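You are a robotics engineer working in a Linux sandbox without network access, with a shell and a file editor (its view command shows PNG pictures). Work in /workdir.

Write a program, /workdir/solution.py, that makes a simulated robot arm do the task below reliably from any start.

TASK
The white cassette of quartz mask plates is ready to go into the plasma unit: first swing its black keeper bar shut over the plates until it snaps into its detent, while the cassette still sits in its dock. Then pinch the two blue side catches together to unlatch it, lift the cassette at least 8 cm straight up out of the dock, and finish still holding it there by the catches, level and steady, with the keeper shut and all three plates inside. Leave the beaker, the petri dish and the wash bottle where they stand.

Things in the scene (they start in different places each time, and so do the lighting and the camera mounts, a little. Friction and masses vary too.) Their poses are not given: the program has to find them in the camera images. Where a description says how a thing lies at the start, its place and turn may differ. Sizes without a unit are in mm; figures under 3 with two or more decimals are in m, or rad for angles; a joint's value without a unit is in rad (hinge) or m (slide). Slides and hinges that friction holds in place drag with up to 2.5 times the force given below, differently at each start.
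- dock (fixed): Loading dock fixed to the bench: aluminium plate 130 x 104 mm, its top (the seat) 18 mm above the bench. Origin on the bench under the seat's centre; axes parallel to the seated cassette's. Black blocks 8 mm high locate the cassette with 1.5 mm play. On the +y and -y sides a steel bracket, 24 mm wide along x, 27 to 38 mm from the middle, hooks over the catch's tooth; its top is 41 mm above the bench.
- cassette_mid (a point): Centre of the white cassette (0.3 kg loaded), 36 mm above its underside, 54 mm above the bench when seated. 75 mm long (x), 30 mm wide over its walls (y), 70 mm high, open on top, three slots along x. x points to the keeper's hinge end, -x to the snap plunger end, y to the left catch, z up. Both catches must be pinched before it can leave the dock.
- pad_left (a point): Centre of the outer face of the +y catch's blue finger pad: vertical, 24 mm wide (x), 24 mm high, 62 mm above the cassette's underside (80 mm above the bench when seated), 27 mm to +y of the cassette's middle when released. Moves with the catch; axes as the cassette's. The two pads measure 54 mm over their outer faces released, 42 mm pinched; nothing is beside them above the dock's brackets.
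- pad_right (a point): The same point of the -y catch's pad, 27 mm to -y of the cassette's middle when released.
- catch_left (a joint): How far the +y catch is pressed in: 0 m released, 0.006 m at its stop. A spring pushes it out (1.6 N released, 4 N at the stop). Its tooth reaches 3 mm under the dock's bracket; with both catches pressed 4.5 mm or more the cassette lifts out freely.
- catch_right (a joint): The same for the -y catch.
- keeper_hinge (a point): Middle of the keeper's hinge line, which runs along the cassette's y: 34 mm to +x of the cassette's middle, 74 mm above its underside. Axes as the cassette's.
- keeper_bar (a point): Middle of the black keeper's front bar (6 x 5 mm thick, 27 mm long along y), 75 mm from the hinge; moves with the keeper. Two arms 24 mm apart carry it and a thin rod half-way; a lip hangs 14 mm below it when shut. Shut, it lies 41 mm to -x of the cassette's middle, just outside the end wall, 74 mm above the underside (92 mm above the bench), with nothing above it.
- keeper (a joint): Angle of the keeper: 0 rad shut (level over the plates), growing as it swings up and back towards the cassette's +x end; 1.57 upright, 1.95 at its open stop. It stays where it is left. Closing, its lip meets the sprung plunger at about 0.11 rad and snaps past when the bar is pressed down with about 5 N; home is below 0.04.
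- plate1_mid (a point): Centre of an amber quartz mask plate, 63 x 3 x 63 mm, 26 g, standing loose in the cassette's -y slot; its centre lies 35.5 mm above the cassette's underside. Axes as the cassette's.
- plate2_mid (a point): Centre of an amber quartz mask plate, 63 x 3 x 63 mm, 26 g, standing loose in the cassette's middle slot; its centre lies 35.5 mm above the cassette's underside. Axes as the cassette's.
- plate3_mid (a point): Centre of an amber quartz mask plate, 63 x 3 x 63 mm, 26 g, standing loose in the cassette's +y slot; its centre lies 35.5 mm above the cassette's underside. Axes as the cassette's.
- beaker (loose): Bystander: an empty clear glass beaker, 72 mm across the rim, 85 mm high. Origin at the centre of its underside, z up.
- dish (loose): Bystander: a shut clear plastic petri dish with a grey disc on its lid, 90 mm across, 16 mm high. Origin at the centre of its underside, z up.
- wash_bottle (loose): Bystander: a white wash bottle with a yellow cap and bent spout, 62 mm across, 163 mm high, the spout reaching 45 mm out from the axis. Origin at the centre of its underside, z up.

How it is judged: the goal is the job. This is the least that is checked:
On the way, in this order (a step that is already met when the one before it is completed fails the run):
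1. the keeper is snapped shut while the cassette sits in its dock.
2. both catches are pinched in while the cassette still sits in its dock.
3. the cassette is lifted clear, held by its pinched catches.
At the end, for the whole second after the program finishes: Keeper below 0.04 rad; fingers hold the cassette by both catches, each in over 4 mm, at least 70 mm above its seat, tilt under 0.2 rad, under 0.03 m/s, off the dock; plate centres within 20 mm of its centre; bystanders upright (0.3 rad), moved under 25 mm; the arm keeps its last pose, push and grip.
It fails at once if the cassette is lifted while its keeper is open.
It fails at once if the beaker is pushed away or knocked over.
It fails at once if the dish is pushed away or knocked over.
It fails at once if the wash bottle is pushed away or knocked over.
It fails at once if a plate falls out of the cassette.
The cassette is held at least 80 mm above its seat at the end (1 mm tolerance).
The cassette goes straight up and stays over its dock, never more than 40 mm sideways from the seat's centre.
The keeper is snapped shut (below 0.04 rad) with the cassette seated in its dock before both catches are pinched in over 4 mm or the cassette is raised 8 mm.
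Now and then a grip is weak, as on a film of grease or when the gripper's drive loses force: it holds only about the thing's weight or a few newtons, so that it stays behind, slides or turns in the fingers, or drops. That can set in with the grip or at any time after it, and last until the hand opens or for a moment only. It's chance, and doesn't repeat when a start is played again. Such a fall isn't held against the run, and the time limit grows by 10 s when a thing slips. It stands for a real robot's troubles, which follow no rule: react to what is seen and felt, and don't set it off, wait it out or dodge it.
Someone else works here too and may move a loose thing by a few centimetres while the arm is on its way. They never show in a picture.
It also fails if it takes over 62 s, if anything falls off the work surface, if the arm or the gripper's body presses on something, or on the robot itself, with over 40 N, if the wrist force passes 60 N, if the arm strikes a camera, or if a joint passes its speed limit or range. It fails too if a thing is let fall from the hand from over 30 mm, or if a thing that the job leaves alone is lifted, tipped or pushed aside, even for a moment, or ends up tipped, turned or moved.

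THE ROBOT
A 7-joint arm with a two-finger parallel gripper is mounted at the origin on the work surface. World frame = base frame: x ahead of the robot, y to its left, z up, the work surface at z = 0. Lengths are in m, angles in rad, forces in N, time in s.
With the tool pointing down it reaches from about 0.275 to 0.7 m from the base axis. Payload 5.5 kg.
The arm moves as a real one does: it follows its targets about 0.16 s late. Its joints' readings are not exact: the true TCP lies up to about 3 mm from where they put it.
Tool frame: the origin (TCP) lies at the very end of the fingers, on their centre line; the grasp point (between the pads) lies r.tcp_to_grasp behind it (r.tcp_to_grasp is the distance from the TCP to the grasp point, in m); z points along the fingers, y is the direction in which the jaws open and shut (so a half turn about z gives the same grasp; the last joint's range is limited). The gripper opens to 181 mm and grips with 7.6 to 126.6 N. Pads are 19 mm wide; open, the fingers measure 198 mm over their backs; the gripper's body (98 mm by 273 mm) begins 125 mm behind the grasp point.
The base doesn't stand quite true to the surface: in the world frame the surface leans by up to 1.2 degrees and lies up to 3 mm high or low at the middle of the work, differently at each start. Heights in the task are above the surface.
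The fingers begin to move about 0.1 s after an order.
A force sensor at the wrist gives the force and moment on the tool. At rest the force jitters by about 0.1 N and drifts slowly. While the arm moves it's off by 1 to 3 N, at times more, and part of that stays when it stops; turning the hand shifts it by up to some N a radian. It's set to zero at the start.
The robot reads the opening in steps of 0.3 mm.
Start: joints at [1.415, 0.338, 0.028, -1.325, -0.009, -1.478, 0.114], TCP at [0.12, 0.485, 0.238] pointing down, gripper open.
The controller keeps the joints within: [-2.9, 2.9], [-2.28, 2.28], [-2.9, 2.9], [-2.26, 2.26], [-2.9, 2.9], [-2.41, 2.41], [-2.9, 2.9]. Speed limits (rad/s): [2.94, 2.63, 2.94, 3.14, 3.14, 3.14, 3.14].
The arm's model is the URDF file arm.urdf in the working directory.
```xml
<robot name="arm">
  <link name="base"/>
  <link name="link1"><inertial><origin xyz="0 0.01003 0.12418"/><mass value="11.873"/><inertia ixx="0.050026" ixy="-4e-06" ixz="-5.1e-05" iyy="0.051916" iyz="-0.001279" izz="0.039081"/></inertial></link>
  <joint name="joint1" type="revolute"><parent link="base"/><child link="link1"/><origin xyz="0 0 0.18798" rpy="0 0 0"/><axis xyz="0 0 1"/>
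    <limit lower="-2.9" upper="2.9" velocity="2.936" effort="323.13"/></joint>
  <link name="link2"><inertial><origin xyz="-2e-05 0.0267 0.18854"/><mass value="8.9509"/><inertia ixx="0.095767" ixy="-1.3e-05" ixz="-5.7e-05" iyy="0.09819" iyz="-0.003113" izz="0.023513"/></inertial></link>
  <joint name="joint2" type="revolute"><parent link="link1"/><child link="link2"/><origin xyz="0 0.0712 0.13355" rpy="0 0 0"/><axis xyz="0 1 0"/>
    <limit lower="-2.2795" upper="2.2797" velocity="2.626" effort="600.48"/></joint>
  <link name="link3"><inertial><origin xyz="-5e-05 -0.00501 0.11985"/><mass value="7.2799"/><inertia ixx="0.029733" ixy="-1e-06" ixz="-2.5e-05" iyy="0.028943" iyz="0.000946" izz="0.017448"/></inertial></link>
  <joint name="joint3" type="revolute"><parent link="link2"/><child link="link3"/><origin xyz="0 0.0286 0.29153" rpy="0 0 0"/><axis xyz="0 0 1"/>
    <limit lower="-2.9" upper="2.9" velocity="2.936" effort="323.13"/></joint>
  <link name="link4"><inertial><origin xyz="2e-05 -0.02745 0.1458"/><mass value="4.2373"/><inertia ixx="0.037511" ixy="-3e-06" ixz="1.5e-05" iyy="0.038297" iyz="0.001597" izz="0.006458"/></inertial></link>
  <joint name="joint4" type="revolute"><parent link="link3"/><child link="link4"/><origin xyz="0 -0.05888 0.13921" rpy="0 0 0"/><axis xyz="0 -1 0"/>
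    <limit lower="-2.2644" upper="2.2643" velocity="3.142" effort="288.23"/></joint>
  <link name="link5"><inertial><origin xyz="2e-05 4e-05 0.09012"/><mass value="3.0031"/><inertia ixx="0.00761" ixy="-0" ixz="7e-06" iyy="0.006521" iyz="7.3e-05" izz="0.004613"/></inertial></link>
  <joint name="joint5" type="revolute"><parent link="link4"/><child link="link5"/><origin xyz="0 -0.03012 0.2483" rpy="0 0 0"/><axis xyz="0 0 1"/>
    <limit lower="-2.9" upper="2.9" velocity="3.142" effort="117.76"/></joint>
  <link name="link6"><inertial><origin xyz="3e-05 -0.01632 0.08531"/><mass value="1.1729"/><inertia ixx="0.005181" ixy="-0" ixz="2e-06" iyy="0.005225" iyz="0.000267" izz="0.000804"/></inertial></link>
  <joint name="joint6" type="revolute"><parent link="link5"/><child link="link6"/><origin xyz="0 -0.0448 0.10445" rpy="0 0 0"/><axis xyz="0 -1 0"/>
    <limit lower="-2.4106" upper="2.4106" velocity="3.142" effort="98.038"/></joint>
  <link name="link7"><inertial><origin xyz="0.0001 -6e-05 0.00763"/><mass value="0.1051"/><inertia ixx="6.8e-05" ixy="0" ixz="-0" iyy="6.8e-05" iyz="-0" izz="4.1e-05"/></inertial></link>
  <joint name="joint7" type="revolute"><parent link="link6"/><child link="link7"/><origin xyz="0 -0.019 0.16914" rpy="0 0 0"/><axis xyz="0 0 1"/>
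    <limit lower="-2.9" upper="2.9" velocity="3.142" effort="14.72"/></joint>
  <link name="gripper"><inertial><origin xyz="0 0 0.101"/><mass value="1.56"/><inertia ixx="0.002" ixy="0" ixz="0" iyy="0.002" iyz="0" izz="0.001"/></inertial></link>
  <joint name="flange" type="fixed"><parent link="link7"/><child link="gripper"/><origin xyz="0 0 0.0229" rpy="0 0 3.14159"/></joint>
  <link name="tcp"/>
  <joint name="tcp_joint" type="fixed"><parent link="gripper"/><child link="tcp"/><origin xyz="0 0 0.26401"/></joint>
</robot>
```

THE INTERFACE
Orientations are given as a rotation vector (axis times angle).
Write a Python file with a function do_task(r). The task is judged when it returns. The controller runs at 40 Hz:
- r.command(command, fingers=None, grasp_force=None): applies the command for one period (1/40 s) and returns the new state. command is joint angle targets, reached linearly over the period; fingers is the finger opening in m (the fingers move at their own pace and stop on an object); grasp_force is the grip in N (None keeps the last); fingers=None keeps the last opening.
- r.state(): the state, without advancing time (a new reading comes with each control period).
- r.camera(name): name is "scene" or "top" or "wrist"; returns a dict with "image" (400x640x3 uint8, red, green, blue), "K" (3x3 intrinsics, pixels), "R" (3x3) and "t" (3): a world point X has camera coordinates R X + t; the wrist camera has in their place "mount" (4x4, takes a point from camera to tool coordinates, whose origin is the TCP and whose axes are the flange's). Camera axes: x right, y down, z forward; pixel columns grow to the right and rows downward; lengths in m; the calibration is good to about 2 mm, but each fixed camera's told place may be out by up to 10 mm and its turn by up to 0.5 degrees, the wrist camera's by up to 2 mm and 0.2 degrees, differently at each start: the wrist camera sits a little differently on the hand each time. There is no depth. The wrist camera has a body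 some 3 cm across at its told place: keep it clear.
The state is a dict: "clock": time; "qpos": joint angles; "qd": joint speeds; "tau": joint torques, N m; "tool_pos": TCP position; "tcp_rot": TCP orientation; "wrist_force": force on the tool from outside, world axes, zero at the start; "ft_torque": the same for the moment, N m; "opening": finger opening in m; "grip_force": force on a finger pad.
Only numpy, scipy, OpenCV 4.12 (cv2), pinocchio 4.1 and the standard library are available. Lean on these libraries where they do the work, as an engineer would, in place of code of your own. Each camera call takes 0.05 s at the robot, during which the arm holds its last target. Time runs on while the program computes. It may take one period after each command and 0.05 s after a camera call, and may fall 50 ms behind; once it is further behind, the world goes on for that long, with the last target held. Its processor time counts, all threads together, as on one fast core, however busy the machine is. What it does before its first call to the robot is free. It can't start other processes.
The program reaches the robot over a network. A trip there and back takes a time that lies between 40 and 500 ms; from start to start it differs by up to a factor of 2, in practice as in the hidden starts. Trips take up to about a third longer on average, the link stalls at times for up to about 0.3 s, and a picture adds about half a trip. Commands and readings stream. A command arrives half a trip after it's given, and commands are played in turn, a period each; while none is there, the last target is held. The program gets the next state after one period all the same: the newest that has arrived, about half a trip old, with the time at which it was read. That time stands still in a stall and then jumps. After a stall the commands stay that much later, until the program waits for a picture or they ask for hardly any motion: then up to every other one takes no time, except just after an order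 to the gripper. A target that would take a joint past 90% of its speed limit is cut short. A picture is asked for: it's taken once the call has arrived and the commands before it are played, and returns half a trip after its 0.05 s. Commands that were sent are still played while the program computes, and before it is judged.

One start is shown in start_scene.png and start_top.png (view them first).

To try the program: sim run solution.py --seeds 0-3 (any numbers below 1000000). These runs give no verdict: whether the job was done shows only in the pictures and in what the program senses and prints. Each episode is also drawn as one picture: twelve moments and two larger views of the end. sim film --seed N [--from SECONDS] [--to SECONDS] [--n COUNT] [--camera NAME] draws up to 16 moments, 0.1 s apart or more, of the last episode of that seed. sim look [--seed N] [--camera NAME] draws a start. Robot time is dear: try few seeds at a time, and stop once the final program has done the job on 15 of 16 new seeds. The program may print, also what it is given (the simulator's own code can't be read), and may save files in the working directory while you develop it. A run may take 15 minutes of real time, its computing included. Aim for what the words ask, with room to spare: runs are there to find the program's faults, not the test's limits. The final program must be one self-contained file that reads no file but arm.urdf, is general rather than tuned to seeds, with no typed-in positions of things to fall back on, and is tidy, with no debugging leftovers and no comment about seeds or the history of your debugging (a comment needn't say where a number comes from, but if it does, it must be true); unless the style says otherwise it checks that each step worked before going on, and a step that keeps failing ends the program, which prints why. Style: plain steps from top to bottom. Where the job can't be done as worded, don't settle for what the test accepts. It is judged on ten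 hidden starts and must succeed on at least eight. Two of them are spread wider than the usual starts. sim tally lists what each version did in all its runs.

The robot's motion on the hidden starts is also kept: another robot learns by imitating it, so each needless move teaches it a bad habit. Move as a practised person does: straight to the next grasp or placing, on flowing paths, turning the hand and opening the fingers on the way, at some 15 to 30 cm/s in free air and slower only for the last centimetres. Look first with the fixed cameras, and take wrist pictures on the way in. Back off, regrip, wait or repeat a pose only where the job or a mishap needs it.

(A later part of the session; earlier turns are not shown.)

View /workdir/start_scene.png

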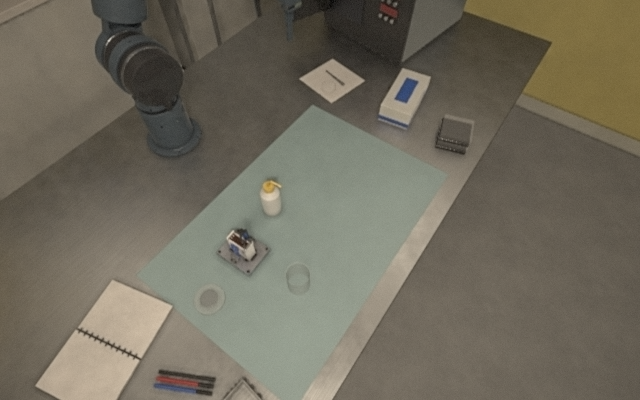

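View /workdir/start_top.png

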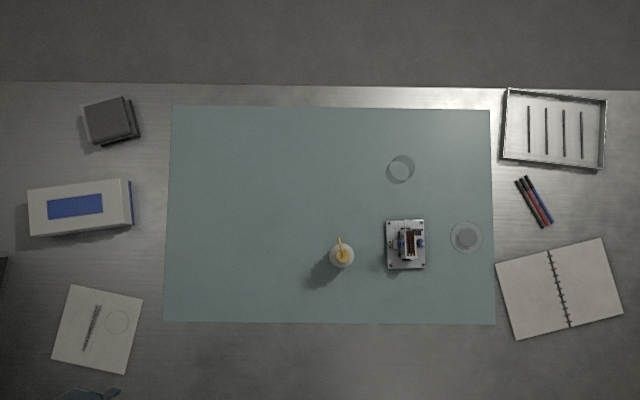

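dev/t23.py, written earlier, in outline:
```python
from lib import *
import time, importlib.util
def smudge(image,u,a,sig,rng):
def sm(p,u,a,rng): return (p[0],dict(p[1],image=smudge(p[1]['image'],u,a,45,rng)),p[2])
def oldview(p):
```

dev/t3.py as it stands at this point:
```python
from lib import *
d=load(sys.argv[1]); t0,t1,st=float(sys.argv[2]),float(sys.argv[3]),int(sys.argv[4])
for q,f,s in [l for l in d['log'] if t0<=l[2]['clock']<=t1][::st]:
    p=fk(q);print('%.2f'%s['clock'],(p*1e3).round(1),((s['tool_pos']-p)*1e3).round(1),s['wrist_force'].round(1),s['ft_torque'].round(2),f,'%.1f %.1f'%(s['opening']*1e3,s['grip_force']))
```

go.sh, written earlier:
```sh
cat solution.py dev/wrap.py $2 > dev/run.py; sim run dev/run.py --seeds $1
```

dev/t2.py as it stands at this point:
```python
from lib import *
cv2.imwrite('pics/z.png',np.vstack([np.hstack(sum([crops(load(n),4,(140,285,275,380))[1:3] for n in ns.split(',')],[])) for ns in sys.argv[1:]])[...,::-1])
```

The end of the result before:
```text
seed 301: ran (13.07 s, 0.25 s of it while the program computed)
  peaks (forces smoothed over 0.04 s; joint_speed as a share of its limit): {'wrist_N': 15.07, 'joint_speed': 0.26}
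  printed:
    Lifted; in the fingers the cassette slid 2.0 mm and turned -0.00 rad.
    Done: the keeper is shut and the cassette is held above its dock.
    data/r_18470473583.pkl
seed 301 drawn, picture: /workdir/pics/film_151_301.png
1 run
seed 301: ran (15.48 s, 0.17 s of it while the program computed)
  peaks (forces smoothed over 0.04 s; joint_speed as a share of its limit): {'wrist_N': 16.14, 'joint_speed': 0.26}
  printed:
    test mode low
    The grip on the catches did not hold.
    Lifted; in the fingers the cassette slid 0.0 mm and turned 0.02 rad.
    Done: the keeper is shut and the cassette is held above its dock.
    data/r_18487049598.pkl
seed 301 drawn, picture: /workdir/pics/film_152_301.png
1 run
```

```bash
cd /workdir && cat > dev/t25.py <<'E'
from t23 import *
for f in sorted(glob.glob('data/r_*'))[2:]:
    d=load(f);w=[p for p in d['pics'] if p[0]=='wrist']
    dock=find_dock(mkview(w[0]))
    if dock is None: continue
    for b,a in zip(w[1:],w[2:]):
        if .037<b[2]['opening']<.055 and .037<a[2]['opening']<.055 and a[2]['tool_pos'][2]>b[2]['tool_pos'][2]+.05:
            c=cas(b);o=np.array([old.slip_in_hand(oldview(b),oldview(a),c),slip_in_hand(mkview(b),mkview(a),c)])*[1e3,1]
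            if (abs(o)>[2.5,.06]).any(): print(f[-8:-4],'slip',o.round(2).tolist())
    seen=0
    for p in w[2:]:
        if p[2]['opening']>.06 and p[2]['opening']<.09 and seen<1:
            seen+=1
            x,y=old.find_pads(oldview(p),dock),find_pads(mkview(p),dock)
            print(f[-8:-4],'pads',*[None if z is None else ((z-dock)*[1e3,1e3,1e3,1]).round(2) for z in (x,y)])
E
python dev/t25.py
```

```text
7366 pads [-3.64 -0.63 -1.82 -0.  ] [-3.64 -0.63 -1.82 -0.  ]
8847 slip [[1.0, 0.06], [1.0, 0.06]]
8847 pads [-1.82 -0.55 -2.36 -0.01] [-1.83 -0.58 -2.42 -0.01]
7666 slip [[0.48, 0.07], [0.48, 0.07]]
5269 pads [0.13 0.96 0.85 0.  ] [-0.21  0.98  0.45  0.01]
9247 pads None None
3109 slip [[50.22, -0.2], [47.24, -0.18]]
3109 pads None None
6326 pads None None
8304 slip [[2.98, -0.01], [2.98, -0.01]]
8304 pads None None
7434 pads [-1.62  1.49 -0.76 -0.01] [-1.62  1.49 -0.76 -0.01]
6467 pads [-1.91  0.95 -0.81  0.02] [-1.91  0.95 -0.81  0.02]
3588 pads [-4.63 -6.21  4.51  0.18] [-4.63 -6.21  4.51  0.18]
6301 slip [[7.45, 0.07], [7.45, 0.07]]
6301 pads [-11.74  -8.62   7.1    0.32] [-11.74  -8.62   7.1    0.32]
0554 slip [[8.4, 0.04], [9.88, 0.04]]
0554 slip [[7.91, 0.05], [9.39, 0.06]]
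0554 pads [-10.32   7.81   1.67  -0.24] [-8.61  8.14  5.27 -0.24]
5641 slip [[3.94, 0.11], [3.94, 0.12]]
5641 slip [[-4.48, 0.09], [-4.48, 0.1]]
5641 slip [[-4.48, 0.09], [-4.48, 0.1]]
1924 pads [-1.77 -0.89 10.05  0.01] [-1.77 -0.89 10.05  0.01]
1205 slip [[6.79, 0.2], [6.79, 0.21]]
1205 slip [[6.79, 0.1], [6.79, 0.19]]
0487 slip [[3.65, 0.02], [4.17, 0.02]]
0487 pads [ 1.06 -3.55 17.27  0.1 ] [ 1.04 -3.5  16.75  0.11]
7712 pads [ 1.18  1.5   1.46 -0.  ] [ 1.18  1.5   1.46 -0.  ]
2917 pads [0.2  0.96 0.48 0.01] [2.17 1.54 5.79 0.02]
3583 slip [[inf, inf], [1.97, 0.0]]
9598 slip [[inf, inf], [0.0, 0.02]]
9598 pads None [ 1.35  2.16 -0.22 -0.  ]
```

```bash
cd /workdir && sim run solution.py --seeds 400-407
```

```text
seed 400: ran (12.23 s, 0.32 s of it while the program computed)
  peaks (forces smoothed over 0.04 s; joint_speed as a share of its limit): {'wrist_N': 16.08, 'joint_speed': 0.2}
  printed:
    Lifted; in the fingers the cassette slid 1.5 mm and turned 0.01 rad.
    Done: the keeper is shut and the cassette is held above its dock.
seed 401: ran (12.82 s, 0.45 s of it while the program computed)
  peaks (forces smoothed over 0.04 s; joint_speed as a share of its limit): {'wrist_N': 13.19, 'joint_speed': 0.23}
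  printed:
    Lifted; in the fingers the cassette slid 0.0 mm and turned 0.02 rad.
    Done: the keeper is shut and the cassette is held above its dock.
seed 402: ran (12.87 s, 0.68 s of it while the program computed)
  peaks (forces smoothed over 0.04 s; joint_speed as a share of its limit): {'wrist_N': 13.17, 'joint_speed': 0.23}
  printed:
    Lifted; in the fingers the cassette slid 0.5 mm and turned 0.01 rad.
    Done: the keeper is shut and the cassette is held above its dock.
seed 403: ran (12.67 s, 0.62 s of it while the program computed)
  peaks (forces smoothed over 0.04 s; joint_speed as a share of its limit): {'wrist_N': 15.83, 'joint_speed': 0.21}
  printed:
    Lifted; in the fingers the cassette slid 0.5 mm and turned 0.00 rad.
    Done: the keeper is shut and the cassette is held above its dock.
seed 404: ran (12.69 s)
  peaks (forces smoothed over 0.04 s; joint_speed as a share of its limit): {'wrist_N': 15.82, 'joint_speed': 0.22}
  printed:
    Lifted; in the fingers the cassette slid -0.5 mm and turned 0.00 rad.
    Done: the keeper is shut and the cassette is held above its dock.
seed 405: ran (12.55 s, 0.35 s of it while the program computed)
  peaks (forces smoothed over 0.04 s; joint_speed as a share of its limit): {'wrist_N': 19.73, 'joint_speed': 0.26}
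  printed:
    Lifted; in the fingers the cassette slid 0.0 mm and turned 0.02 rad.
    Done: the keeper is shut and the cassette is held above its dock.
seed 406: ran (12.43 s, 0.18 s of it while the program computed)
  peaks (forces smoothed over 0.04 s; joint_speed as a share of its limit): {'wrist_N': 19.24, 'joint_speed': 0.27}
  printed:
    Lifted; in the fingers the cassette slid 0.0 mm and turned 0.04 rad.
    Done: the keeper is shut and the cassette is held above its dock.
seed 407: ran (12.96 s, 0.18 s of it while the program computed)
  peaks (forces smoothed over 0.04 s; joint_speed as a share of its limit): {'wrist_N': 12.55, 'joint_speed': 0.24}
  printed:
    Lifted; in the fingers the cassette slid 0.5 mm and turned 0.04 rad.
    Done: the keeper is shut and the cassette is held above its dock.
seed 400 drawn, picture: /workdir/pics/film_160_400.png
seed 401 drawn, picture: /workdir/pics/film_160_401.png
seed 402 drawn, picture: /workdir/pics/film_160_402.png
seed 403 drawn, picture: /workdir/pics/film_160_403.png
seed 404 drawn, picture: /workdir/pics/film_160_404.png
seed 405 drawn, picture: /workdir/pics/film_160_405.png
seed 406 drawn, picture: /workdir/pics/film_160_406.png
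seed 407 drawn, picture: /workdir/pics/film_160_407.png
8 run
```

```bash
cd /workdir && sim run solution.py --seeds 408-415
```

```text
seed 408: ran (12.22 s, 0.27 s of it while the program computed)
  peaks (forces smoothed over 0.04 s; joint_speed as a share of its limit): {'wrist_N': 10.64, 'joint_speed': 0.24}
  printed:
    Lifted; in the fingers the cassette slid 1.5 mm and turned 0.01 rad.
    Done: the keeper is shut and the cassette is held above its dock.
seed 409: ran (12.95 s, 0.32 s of it while the program computed)
  peaks (forces smoothed over 0.04 s; joint_speed as a share of its limit): {'wrist_N': 13.34, 'joint_speed': 0.22}
  printed:
    Lifted; in the fingers the cassette slid -0.5 mm and turned 0.01 rad.
    Done: the keeper is shut and the cassette is held above its dock.
seed 410: ran (11.91 s, 0.38 s of it while the program computed)
  peaks (forces smoothed over 0.04 s; joint_speed as a share of its limit): {'wrist_N': 13.62, 'joint_speed': 0.2}
  printed:
    Lifted; in the fingers the cassette slid 1.5 mm and turned 0.00 rad.
    Done: the keeper is shut and the cassette is held above its dock.
seed 411: ran (12.73 s, 0.43 s of it while the program computed)
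  peaks (forces smoothed over 0.04 s; joint_speed as a share of its limit): {'wrist_N': 12.76, 'joint_speed': 0.21}
  printed:
    Lifted; in the fingers the cassette slid 0.0 mm and turned 0.01 rad.
    Done: the keeper is shut and the cassette is held above its dock.
seed 412: ran (13.72 s, 0.57 s of it while the program computed)
  peaks (forces smoothed over 0.04 s; joint_speed as a share of its limit): {'wrist_N': 13.05, 'joint_speed': 0.25}
  printed:
    Lifted; in the fingers the cassette slid 2.0 mm and turned 0.01 rad.
    Done: the keeper is shut and the cassette is held above its dock.
seed 413: ran (13.4 s, 0.59 s of it while the program computed)
  peaks (forces smoothed over 0.04 s; joint_speed as a share of its limit): {'wrist_N': 14.62, 'joint_speed': 0.22}
  printed:
    Lifted; in the fingers the cassette slid 1.0 mm and turned 0.00 rad.
    Done: the keeper is shut and the cassette is held above its dock.
seed 414: ran (12.37 s, 0.07 s of it while the program computed)
  peaks (forces smoothed over 0.04 s; joint_speed as a share of its limit): {'wrist_N': 13.39, 'joint_speed': 0.22}
  printed:
    Lifted; in the fingers the cassette slid 0.5 mm and turned 0.01 rad.
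    Done: the keeper is shut and the cassette is held above its dock.
seed 415: ran (17.29 s, 0.25 s of it while the program computed)
  peaks (forces smoothed over 0.04 s; joint_speed as a share of its limit): {'wrist_N': 41.01, 'joint_speed': 0.24}
  printed:
    The keeper did not snap home.
    Lifted; in the fingers the cassette slid -1.0 mm and turned 0.04 rad.
    Done: the keeper is shut and the cassette is held above its dock.
seed 408 drawn, picture: /workdir/pics/film_168_408.png
seed 409 drawn, picture: /workdir/pics/film_168_409.png
seed 410 drawn, picture: /workdir/pics/film_168_410.png
seed 411 drawn, picture: /workdir/pics/film_168_411.png
seed 412 drawn, picture: /workdir/pics/film_168_412.png
seed 413 drawn, picture: /workdir/pics/film_168_413.png
seed 414 drawn, picture: /workdir/pics/film_168_414.png
seed 415 drawn, picture: /workdir/pics/film_168_415.png
8 run
```

```bash
cd /workdir && python - <<'E'
import cv2,glob,numpy as np
ims=[]
for s in range(400,416):
    im=cv2.imread(glob.glob('pics/film_16[08]_%d.png'%s)[0])[675:,:600]
    c=cv2.resize(im[120:330,195:405],None,fx=1.5,fy=1.5,interpolation=cv2.INTER_CUBIC); cv2.putText(c,str(s),(4,18),0,.6,(0,255,255),2); ims.append(c)
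cv2.imwrite('pics/z.png',np.vstack([np.hstack(ims[i:i+4]) for i in range(0,16,4)]))
E
sim film --seed 415 --from 4 --to 13 --n 16 --camera wrist; sim tally | tail -4
```

View /workdir/pics/z.png

```text
picture: /workdir/pics/part_5_415.png
version 26, dev/run.py: 1 runs, on seeds 301; peak wrist force 1 N, highest fall 0 mm, largest shift of a thing to be left alone 0 mm
version 27, dev/run.py: 1 runs, on seeds 301; peak wrist force 15 N, highest fall 0 mm, largest shift of a thing to be left alone 0 mm
version 28, dev/run.py: 1 runs, on seeds 301; peak wrist force 16 N, highest fall 3 mm, largest shift of a thing to be left alone 0 mm
version 29, solution.py as it stands: 16 runs, on seeds 400-415; peak wrist force 41 N, highest fall 0 mm, largest shift of a thing to be left alone 0 mm
```

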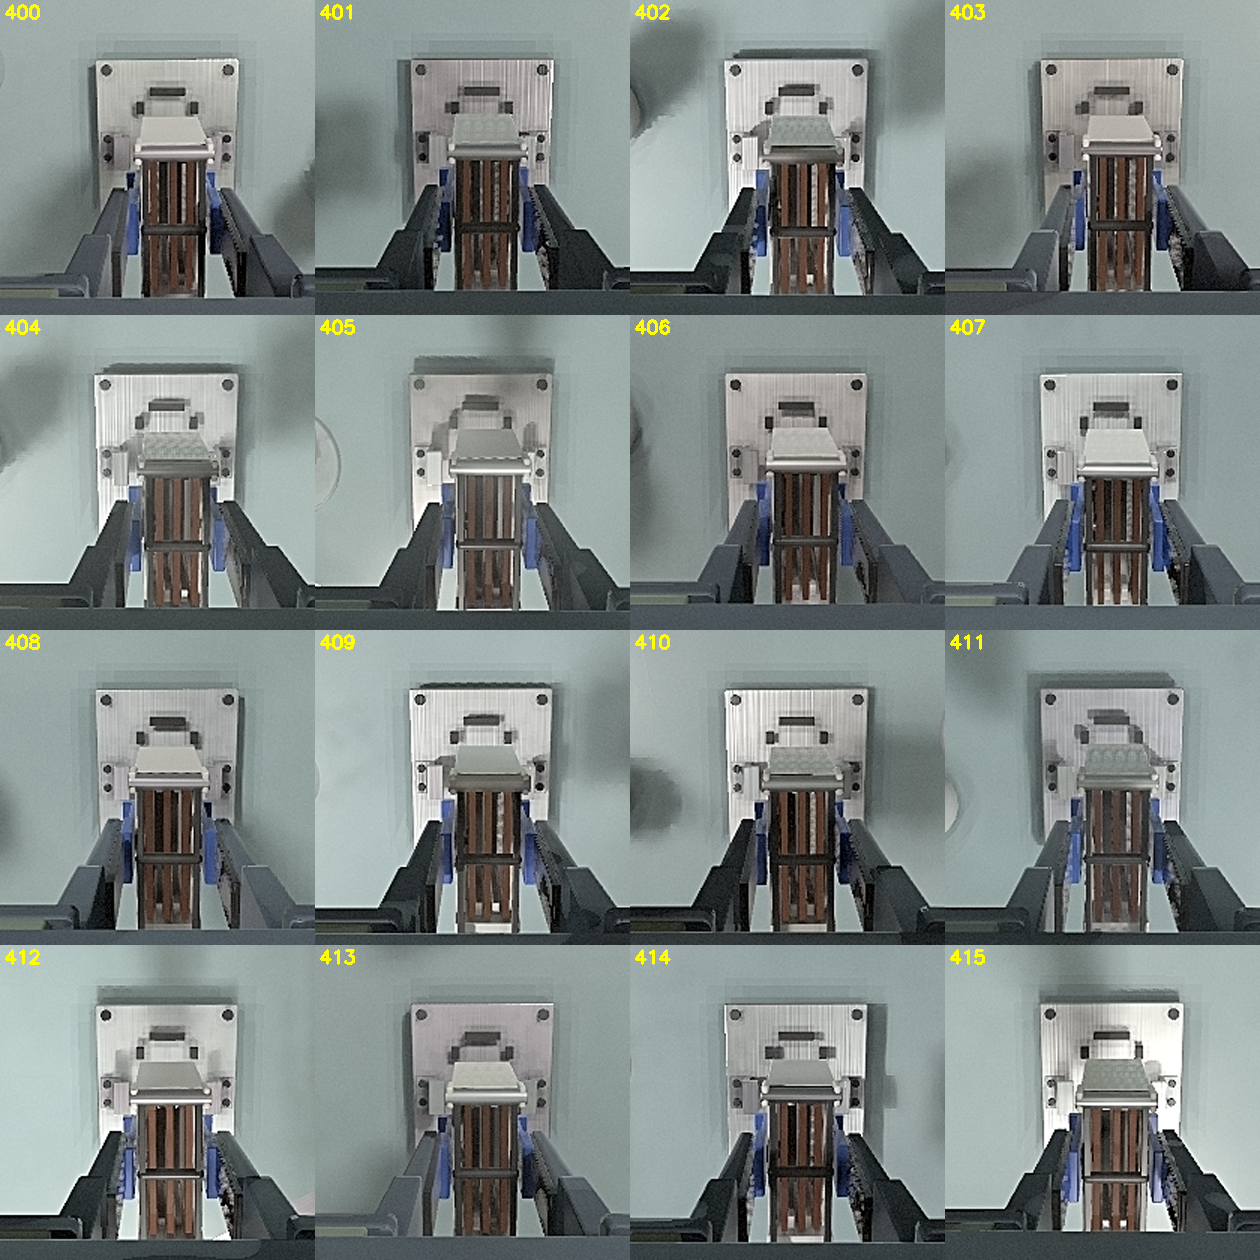

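View /workdir/pics/part_5_415.png

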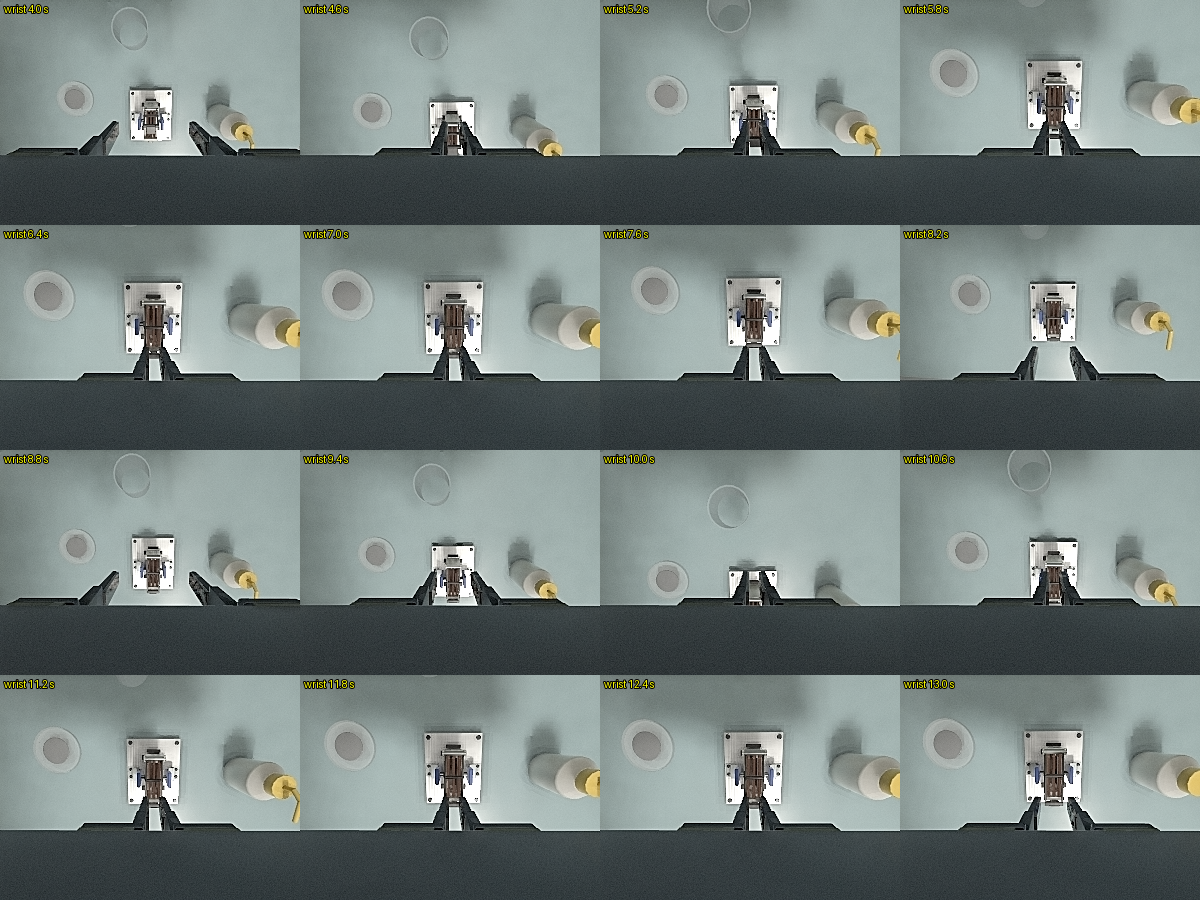

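```bash
cd /workdir && cat > dev/d3.py <<'E'

_press, _swing = press_keeper, swing_keeper
def press_keeper(arm, dock, unloaded):
    ok = _press(arm, dock, unloaded); print('press', ok, arm.state['clock'], 'height-home', (arm.height-pushing_pose(dock,0,arm.pose[4])[2])/MM, 'unloaded', unloaded, dock); return ok
def swing_keeper(arm, dock, angle):
    print('swing from', round(angle, 2), arm.state['clock']); return _swing(arm, dock, angle)
E
sh dev/go.sh 415 dev/d3.py | tee /tmp/o; N=$(grep -o 'data/r_[0-9]*.pkl' /tmp/o); python dev/t3.py $N 5.7 7.8 3;  python dev/t3.py $N 11.4 13.2 3
```

```text
seed 415: ran (12.29 s, 0.14 s of it while the program computed)
  peaks (forces smoothed over 0.04 s; joint_speed as a share of its limit): {'wrist_N': 16.82, 'joint_speed': 0.24}
  printed:
    swing from 1.95 3.8
    press True 7.5417 height-home 3.4573172489821697 unloaded -0.3912418203604063 [ 0.51224635 -0.04235171 -0.00718586  0.0607322 ]
    Lifted; in the fingers the cassette slid -0.5 mm and turned 0.04 rad.
    Done: the keeper is shut and the cassette is held above its dock.
    data/r_18655945859.pkl
seed 415 drawn, picture: /workdir/pics/film_169_415.png
1 run
5.72 [490.3 -43.7 137.5] [20.   1.9 13.6] [0.9 0.7 0.5] [ 0.04 -0.14 -0.01] None 14.0 0.3
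5.79 [484.9 -44.  130.3] [17.9  1.7 16.5] [0.4 0.  0.4] [ 0.04 -0.17  0.02] None 14.0 0.3
5.87 [480.4 -44.3 122.5] [15.6  1.4 18.8] [0.6 0.3 0. ] [ 0.05 -0.18 -0.  ] None 14.0 0.3
5.93 [476.9 -44.5 114.3] [13.8  1.2 21.3] [-0.1  0.8  0.3] [ 0.09 -0.23 -0.  ] None 14.0 0.4
6.01 [474.4 -44.7 106.2] [11.2  1.1 22.2] [ 1.2  0.7 -0.4] [ 0.17 -0.35 -0.01] None 14.0 0.6
6.08 [473.  -44.7 100.8] [ 8.5  1.  19.9] [ 1.6  1.1 -0.4] [ 0.22 -0.59  0.01] None 14.0 1.0
6.16 [472.6 -44.8  99.1] [ 5.7  0.9 14. ] [ 2.9  0.7 -1.2] [ 0.29 -1.01  0.01] None 14.0 1.7
6.23 [472.6 -44.8  99.1] [3.8 0.6 8.4] [ 5.1  1.8 -1.9] [ 0.5  -1.66 -0.01] None 14.0 2.9
6.31 [472.6 -44.8  99.1] [1.6 0.1 5.1] [-0.7 -0.4 -0.3] [-0.06 -0.01 -0.  ] None 14.0 0.1
6.39 [472.6 -44.8  99.1] [1.  0.1 3.1] [-0.5  0.   0.3] [-0.02  0.06  0.  ] None 14.0 0.1
6.47 [472.6 -44.8  98.8] [ 1.  -0.1  2.4] [-0.4  0.2  0.4] [ 0.03  0.07 -0.01] None 14.0 0.1
6.54 [472.6 -44.8  98. ] [ 0.8 -0.2  2.4] [-0.2  0.6  0.4] [ 0.04 -0.   -0.  ] None 14.0 0.1
6.61 [472.6 -44.8  97.2] [ 0.7 -0.2  2.6] [-0.4  0.4  0.5] [ 0.03 -0.04 -0.01] None 14.0 0.1
6.69 [472.6 -44.8  96.4] [ 0.5 -0.2  2.5] [-0.3  0.5  0.8] [ 0.01 -0.14 -0.01] None 14.0 0.5
6.76 [472.6 -44.8  95.6] [ 0.5 -0.2  2.6] [-0.8  0.9  5.9] [ 0.03  0.04 -0.01] None 14.0 3.2
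6.83 [472.6 -44.8  94.9] [ 0.4 -0.2  2.5] [-0.9  0.4  4.4] [-0.01  0.04  0.  ] None 14.0 2.1
6.91 [472.6 -44.8  93.9] [ 0.3 -0.2  2.6] [-0.9  0.1  3.7] [-0.06 -0.04 -0.01] None 14.0 1.7
6.99 [472.6 -44.8  93. ] [ 0.2 -0.1  2.4] [-0.3  0.1  2.7] [-0.13 -0.13 -0.  ] None 14.0 1.2
7.06 [472.6 -44.8  92.1] [ 0.1 -0.1  2.5] [-0.  -0.2  1.1] [-0.12 -0.14  0.01] None 14.0 0.4
7.14 [472.6 -44.8  91.7] [-0.1 -0.   1.8] [-0.3 -0.3  0.2] [-0.05 -0.04  0.02] None 14.0 0.1
7.21 [472.6 -44.8  91.4] [-0.2 -0.   1.3] [-0.9 -0.2  0.1] [-0.01 -0.    0.03] None 14.0 0.0
7.29 [472.6 -44.8  91. ] [-0.3  0.   0.9] [-0.7 -0.2  0.3] [ 0.   -0.01 -0.  ] None 14.0 0.0
7.36 [472.6 -44.8  90.6] [-0.2  0.   0.9] [-0.7 -0.1  0.4] [ 0.   -0.    0.02] None 14.0 0.0
7.44 [472.6 -44.8  90.2] [-0.1  0.   1. ] [-0.7 -0.3  0.5] [-0.01 -0.01  0.03] None 14.0 0.0
7.52 [472.6 -44.8  89.9] [-0.  0.  1.] [-0.9 -0.3  1.7] [0.01 0.06 0.02] None 14.0 0.6
7.58 [472.6 -44.8  89.9] [-0.   0.   0.7] [-1.2  0.1  4.8] [-0.02  0.24  0.01] None 14.0 2.3
7.66 [472.6 -44.8  92.4] [ 0.  0. -2.] [-1.7  0.2  7.5] [-0.04  0.42  0.  ] None 14.0 3.6
7.73 [472.7 -44.8  98.7] [-0.2  0.  -8.5] [-1.6  0.1  8.3] [-0.03  0.37 -0.  ] 0.07200000000000001 14.0 4.0
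```

```bash
cd /workdir && sim tally | tail -4; awk 'length>120' solution.py; grep -n -i "seed\|open(\|pickle\|debug" solution.py; sed -n 56,80p solution.py; sed -n 196,222p solution.py
```

```text
version 27, dev/run.py: 1 runs, on seeds 301; peak wrist force 15 N, highest fall 0 mm, largest shift of a thing to be left alone 0 mm
version 28, dev/run.py: 1 runs, on seeds 301; peak wrist force 16 N, highest fall 3 mm, largest shift of a thing to be left alone 0 mm
version 29, solution.py as it stands: 16 runs, on seeds 400-415; peak wrist force 41 N, highest fall 0 mm, largest shift of a thing to be left alone 0 mm
version 30, dev/run.py: 1 runs, on seeds 415; peak wrist force 17 N, highest fall 0 mm, largest shift of a thing to be left alone 0 mm
# ---------------------------------------------------------------- vision

def clear_haze(image, size):
    """Restore the contrast under a smudge on the lens: near the dock, every patch of
    `size` pixels holds something almost black."""
    grey = cv2.blur(cv2.cvtColor(image, cv2.COLOR_RGB2GRAY).astype(np.float32) + 1, (2, 2))
    mean = cv2.blur(grey, (size, size))[..., None]
    darkest = cv2.blur(cv2.erode(grey, np.ones((size, size))), (size, size))[..., None]
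    haze = np.clip((darkest / mean - 0.15) / 0.85, 0, 0.7)
    return np.maximum(image - haze * mean, 0) / (1 - haze)


class View:
    """A picture, split into brightness and colour layers, with its camera's pose."""

    def __init__(self, image, K, R, t):
        self.K, self.R, self.t, self.eye = K, R, t, -R.T @ t
        red, green, blue = cv2.split(clear_haze(image, int(100 * MM * K[0, 0] / self.eye[2])))
        self.grey = np.log((red + green + blue) / 3 + 10)
        self.blue = cv2.GaussianBlur((blue - np.maximum(red, green)) / (blue + 20), (0, 0), 1)
        self.amber = cv2.GaussianBlur((red - blue) / (red + 20), (0, 0), 1)

    def pixels(self, points):
        p = (points @ self.R.T + self.t) @ self.K.T
        return p[..., :2] / p[..., 2:]
def slip_in_hand(before, after, cassette):
    """How far the pinched cassette has slid down (m) and turned (rad) between two wrist pictures,
    from where the blue of its catches ends: at the pads' far top edge and at the levers' near lower end."""
    eye = (before.eye[:2] - cassette[:2]) @ [np.cos(cassette[3]), np.sin(cassette[3])]
    xs = np.arange(-30, 35, 0.2)  # towards the camera

    def blue_along(view, ys, z):
        points = place(cassette, grid(np.sign(eye) * xs, ys, [z]))
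        return before.sample(view.blue, points).reshape(len(ys), -1).max(0)

    ends, edge = [], None
    for view in (before, after):
        pads, levers = blue_along(view, [-18.5, 18.5], 92), blue_along(view, [-22, -20, -18, 18, 20, 22], 35)
        edge = edge or np.clip(0.5 * levers.max(), 0.04, 0.11)  # set by the first picture
        if min(pads.max(), levers.max()) < 1.25 * edge:
            return np.inf, np.inf
        ends.append([xs[pads > 0.5 * pads.max()][0], xs[levers > edge][-1]])
    top, low = np.subtract(ends[1], ends[0]) * MM
    slant = max(abs(eye) + 12 * MM, 50 * MM) / (before.eye[2] - PAD_TOPS[0, 2])
    return top / slant, (low - 0.6 * top) / (57 * MM)


# ---------------------------------------------------------------- arm
# A hand pose is (x, y, z, yaw, lean): the TCP, and a turn of the downward hand about its jaw axis.

MODEL = pin.buildModelFromUrdf("arm.urdf")
DATA = MODEL.createData()
```

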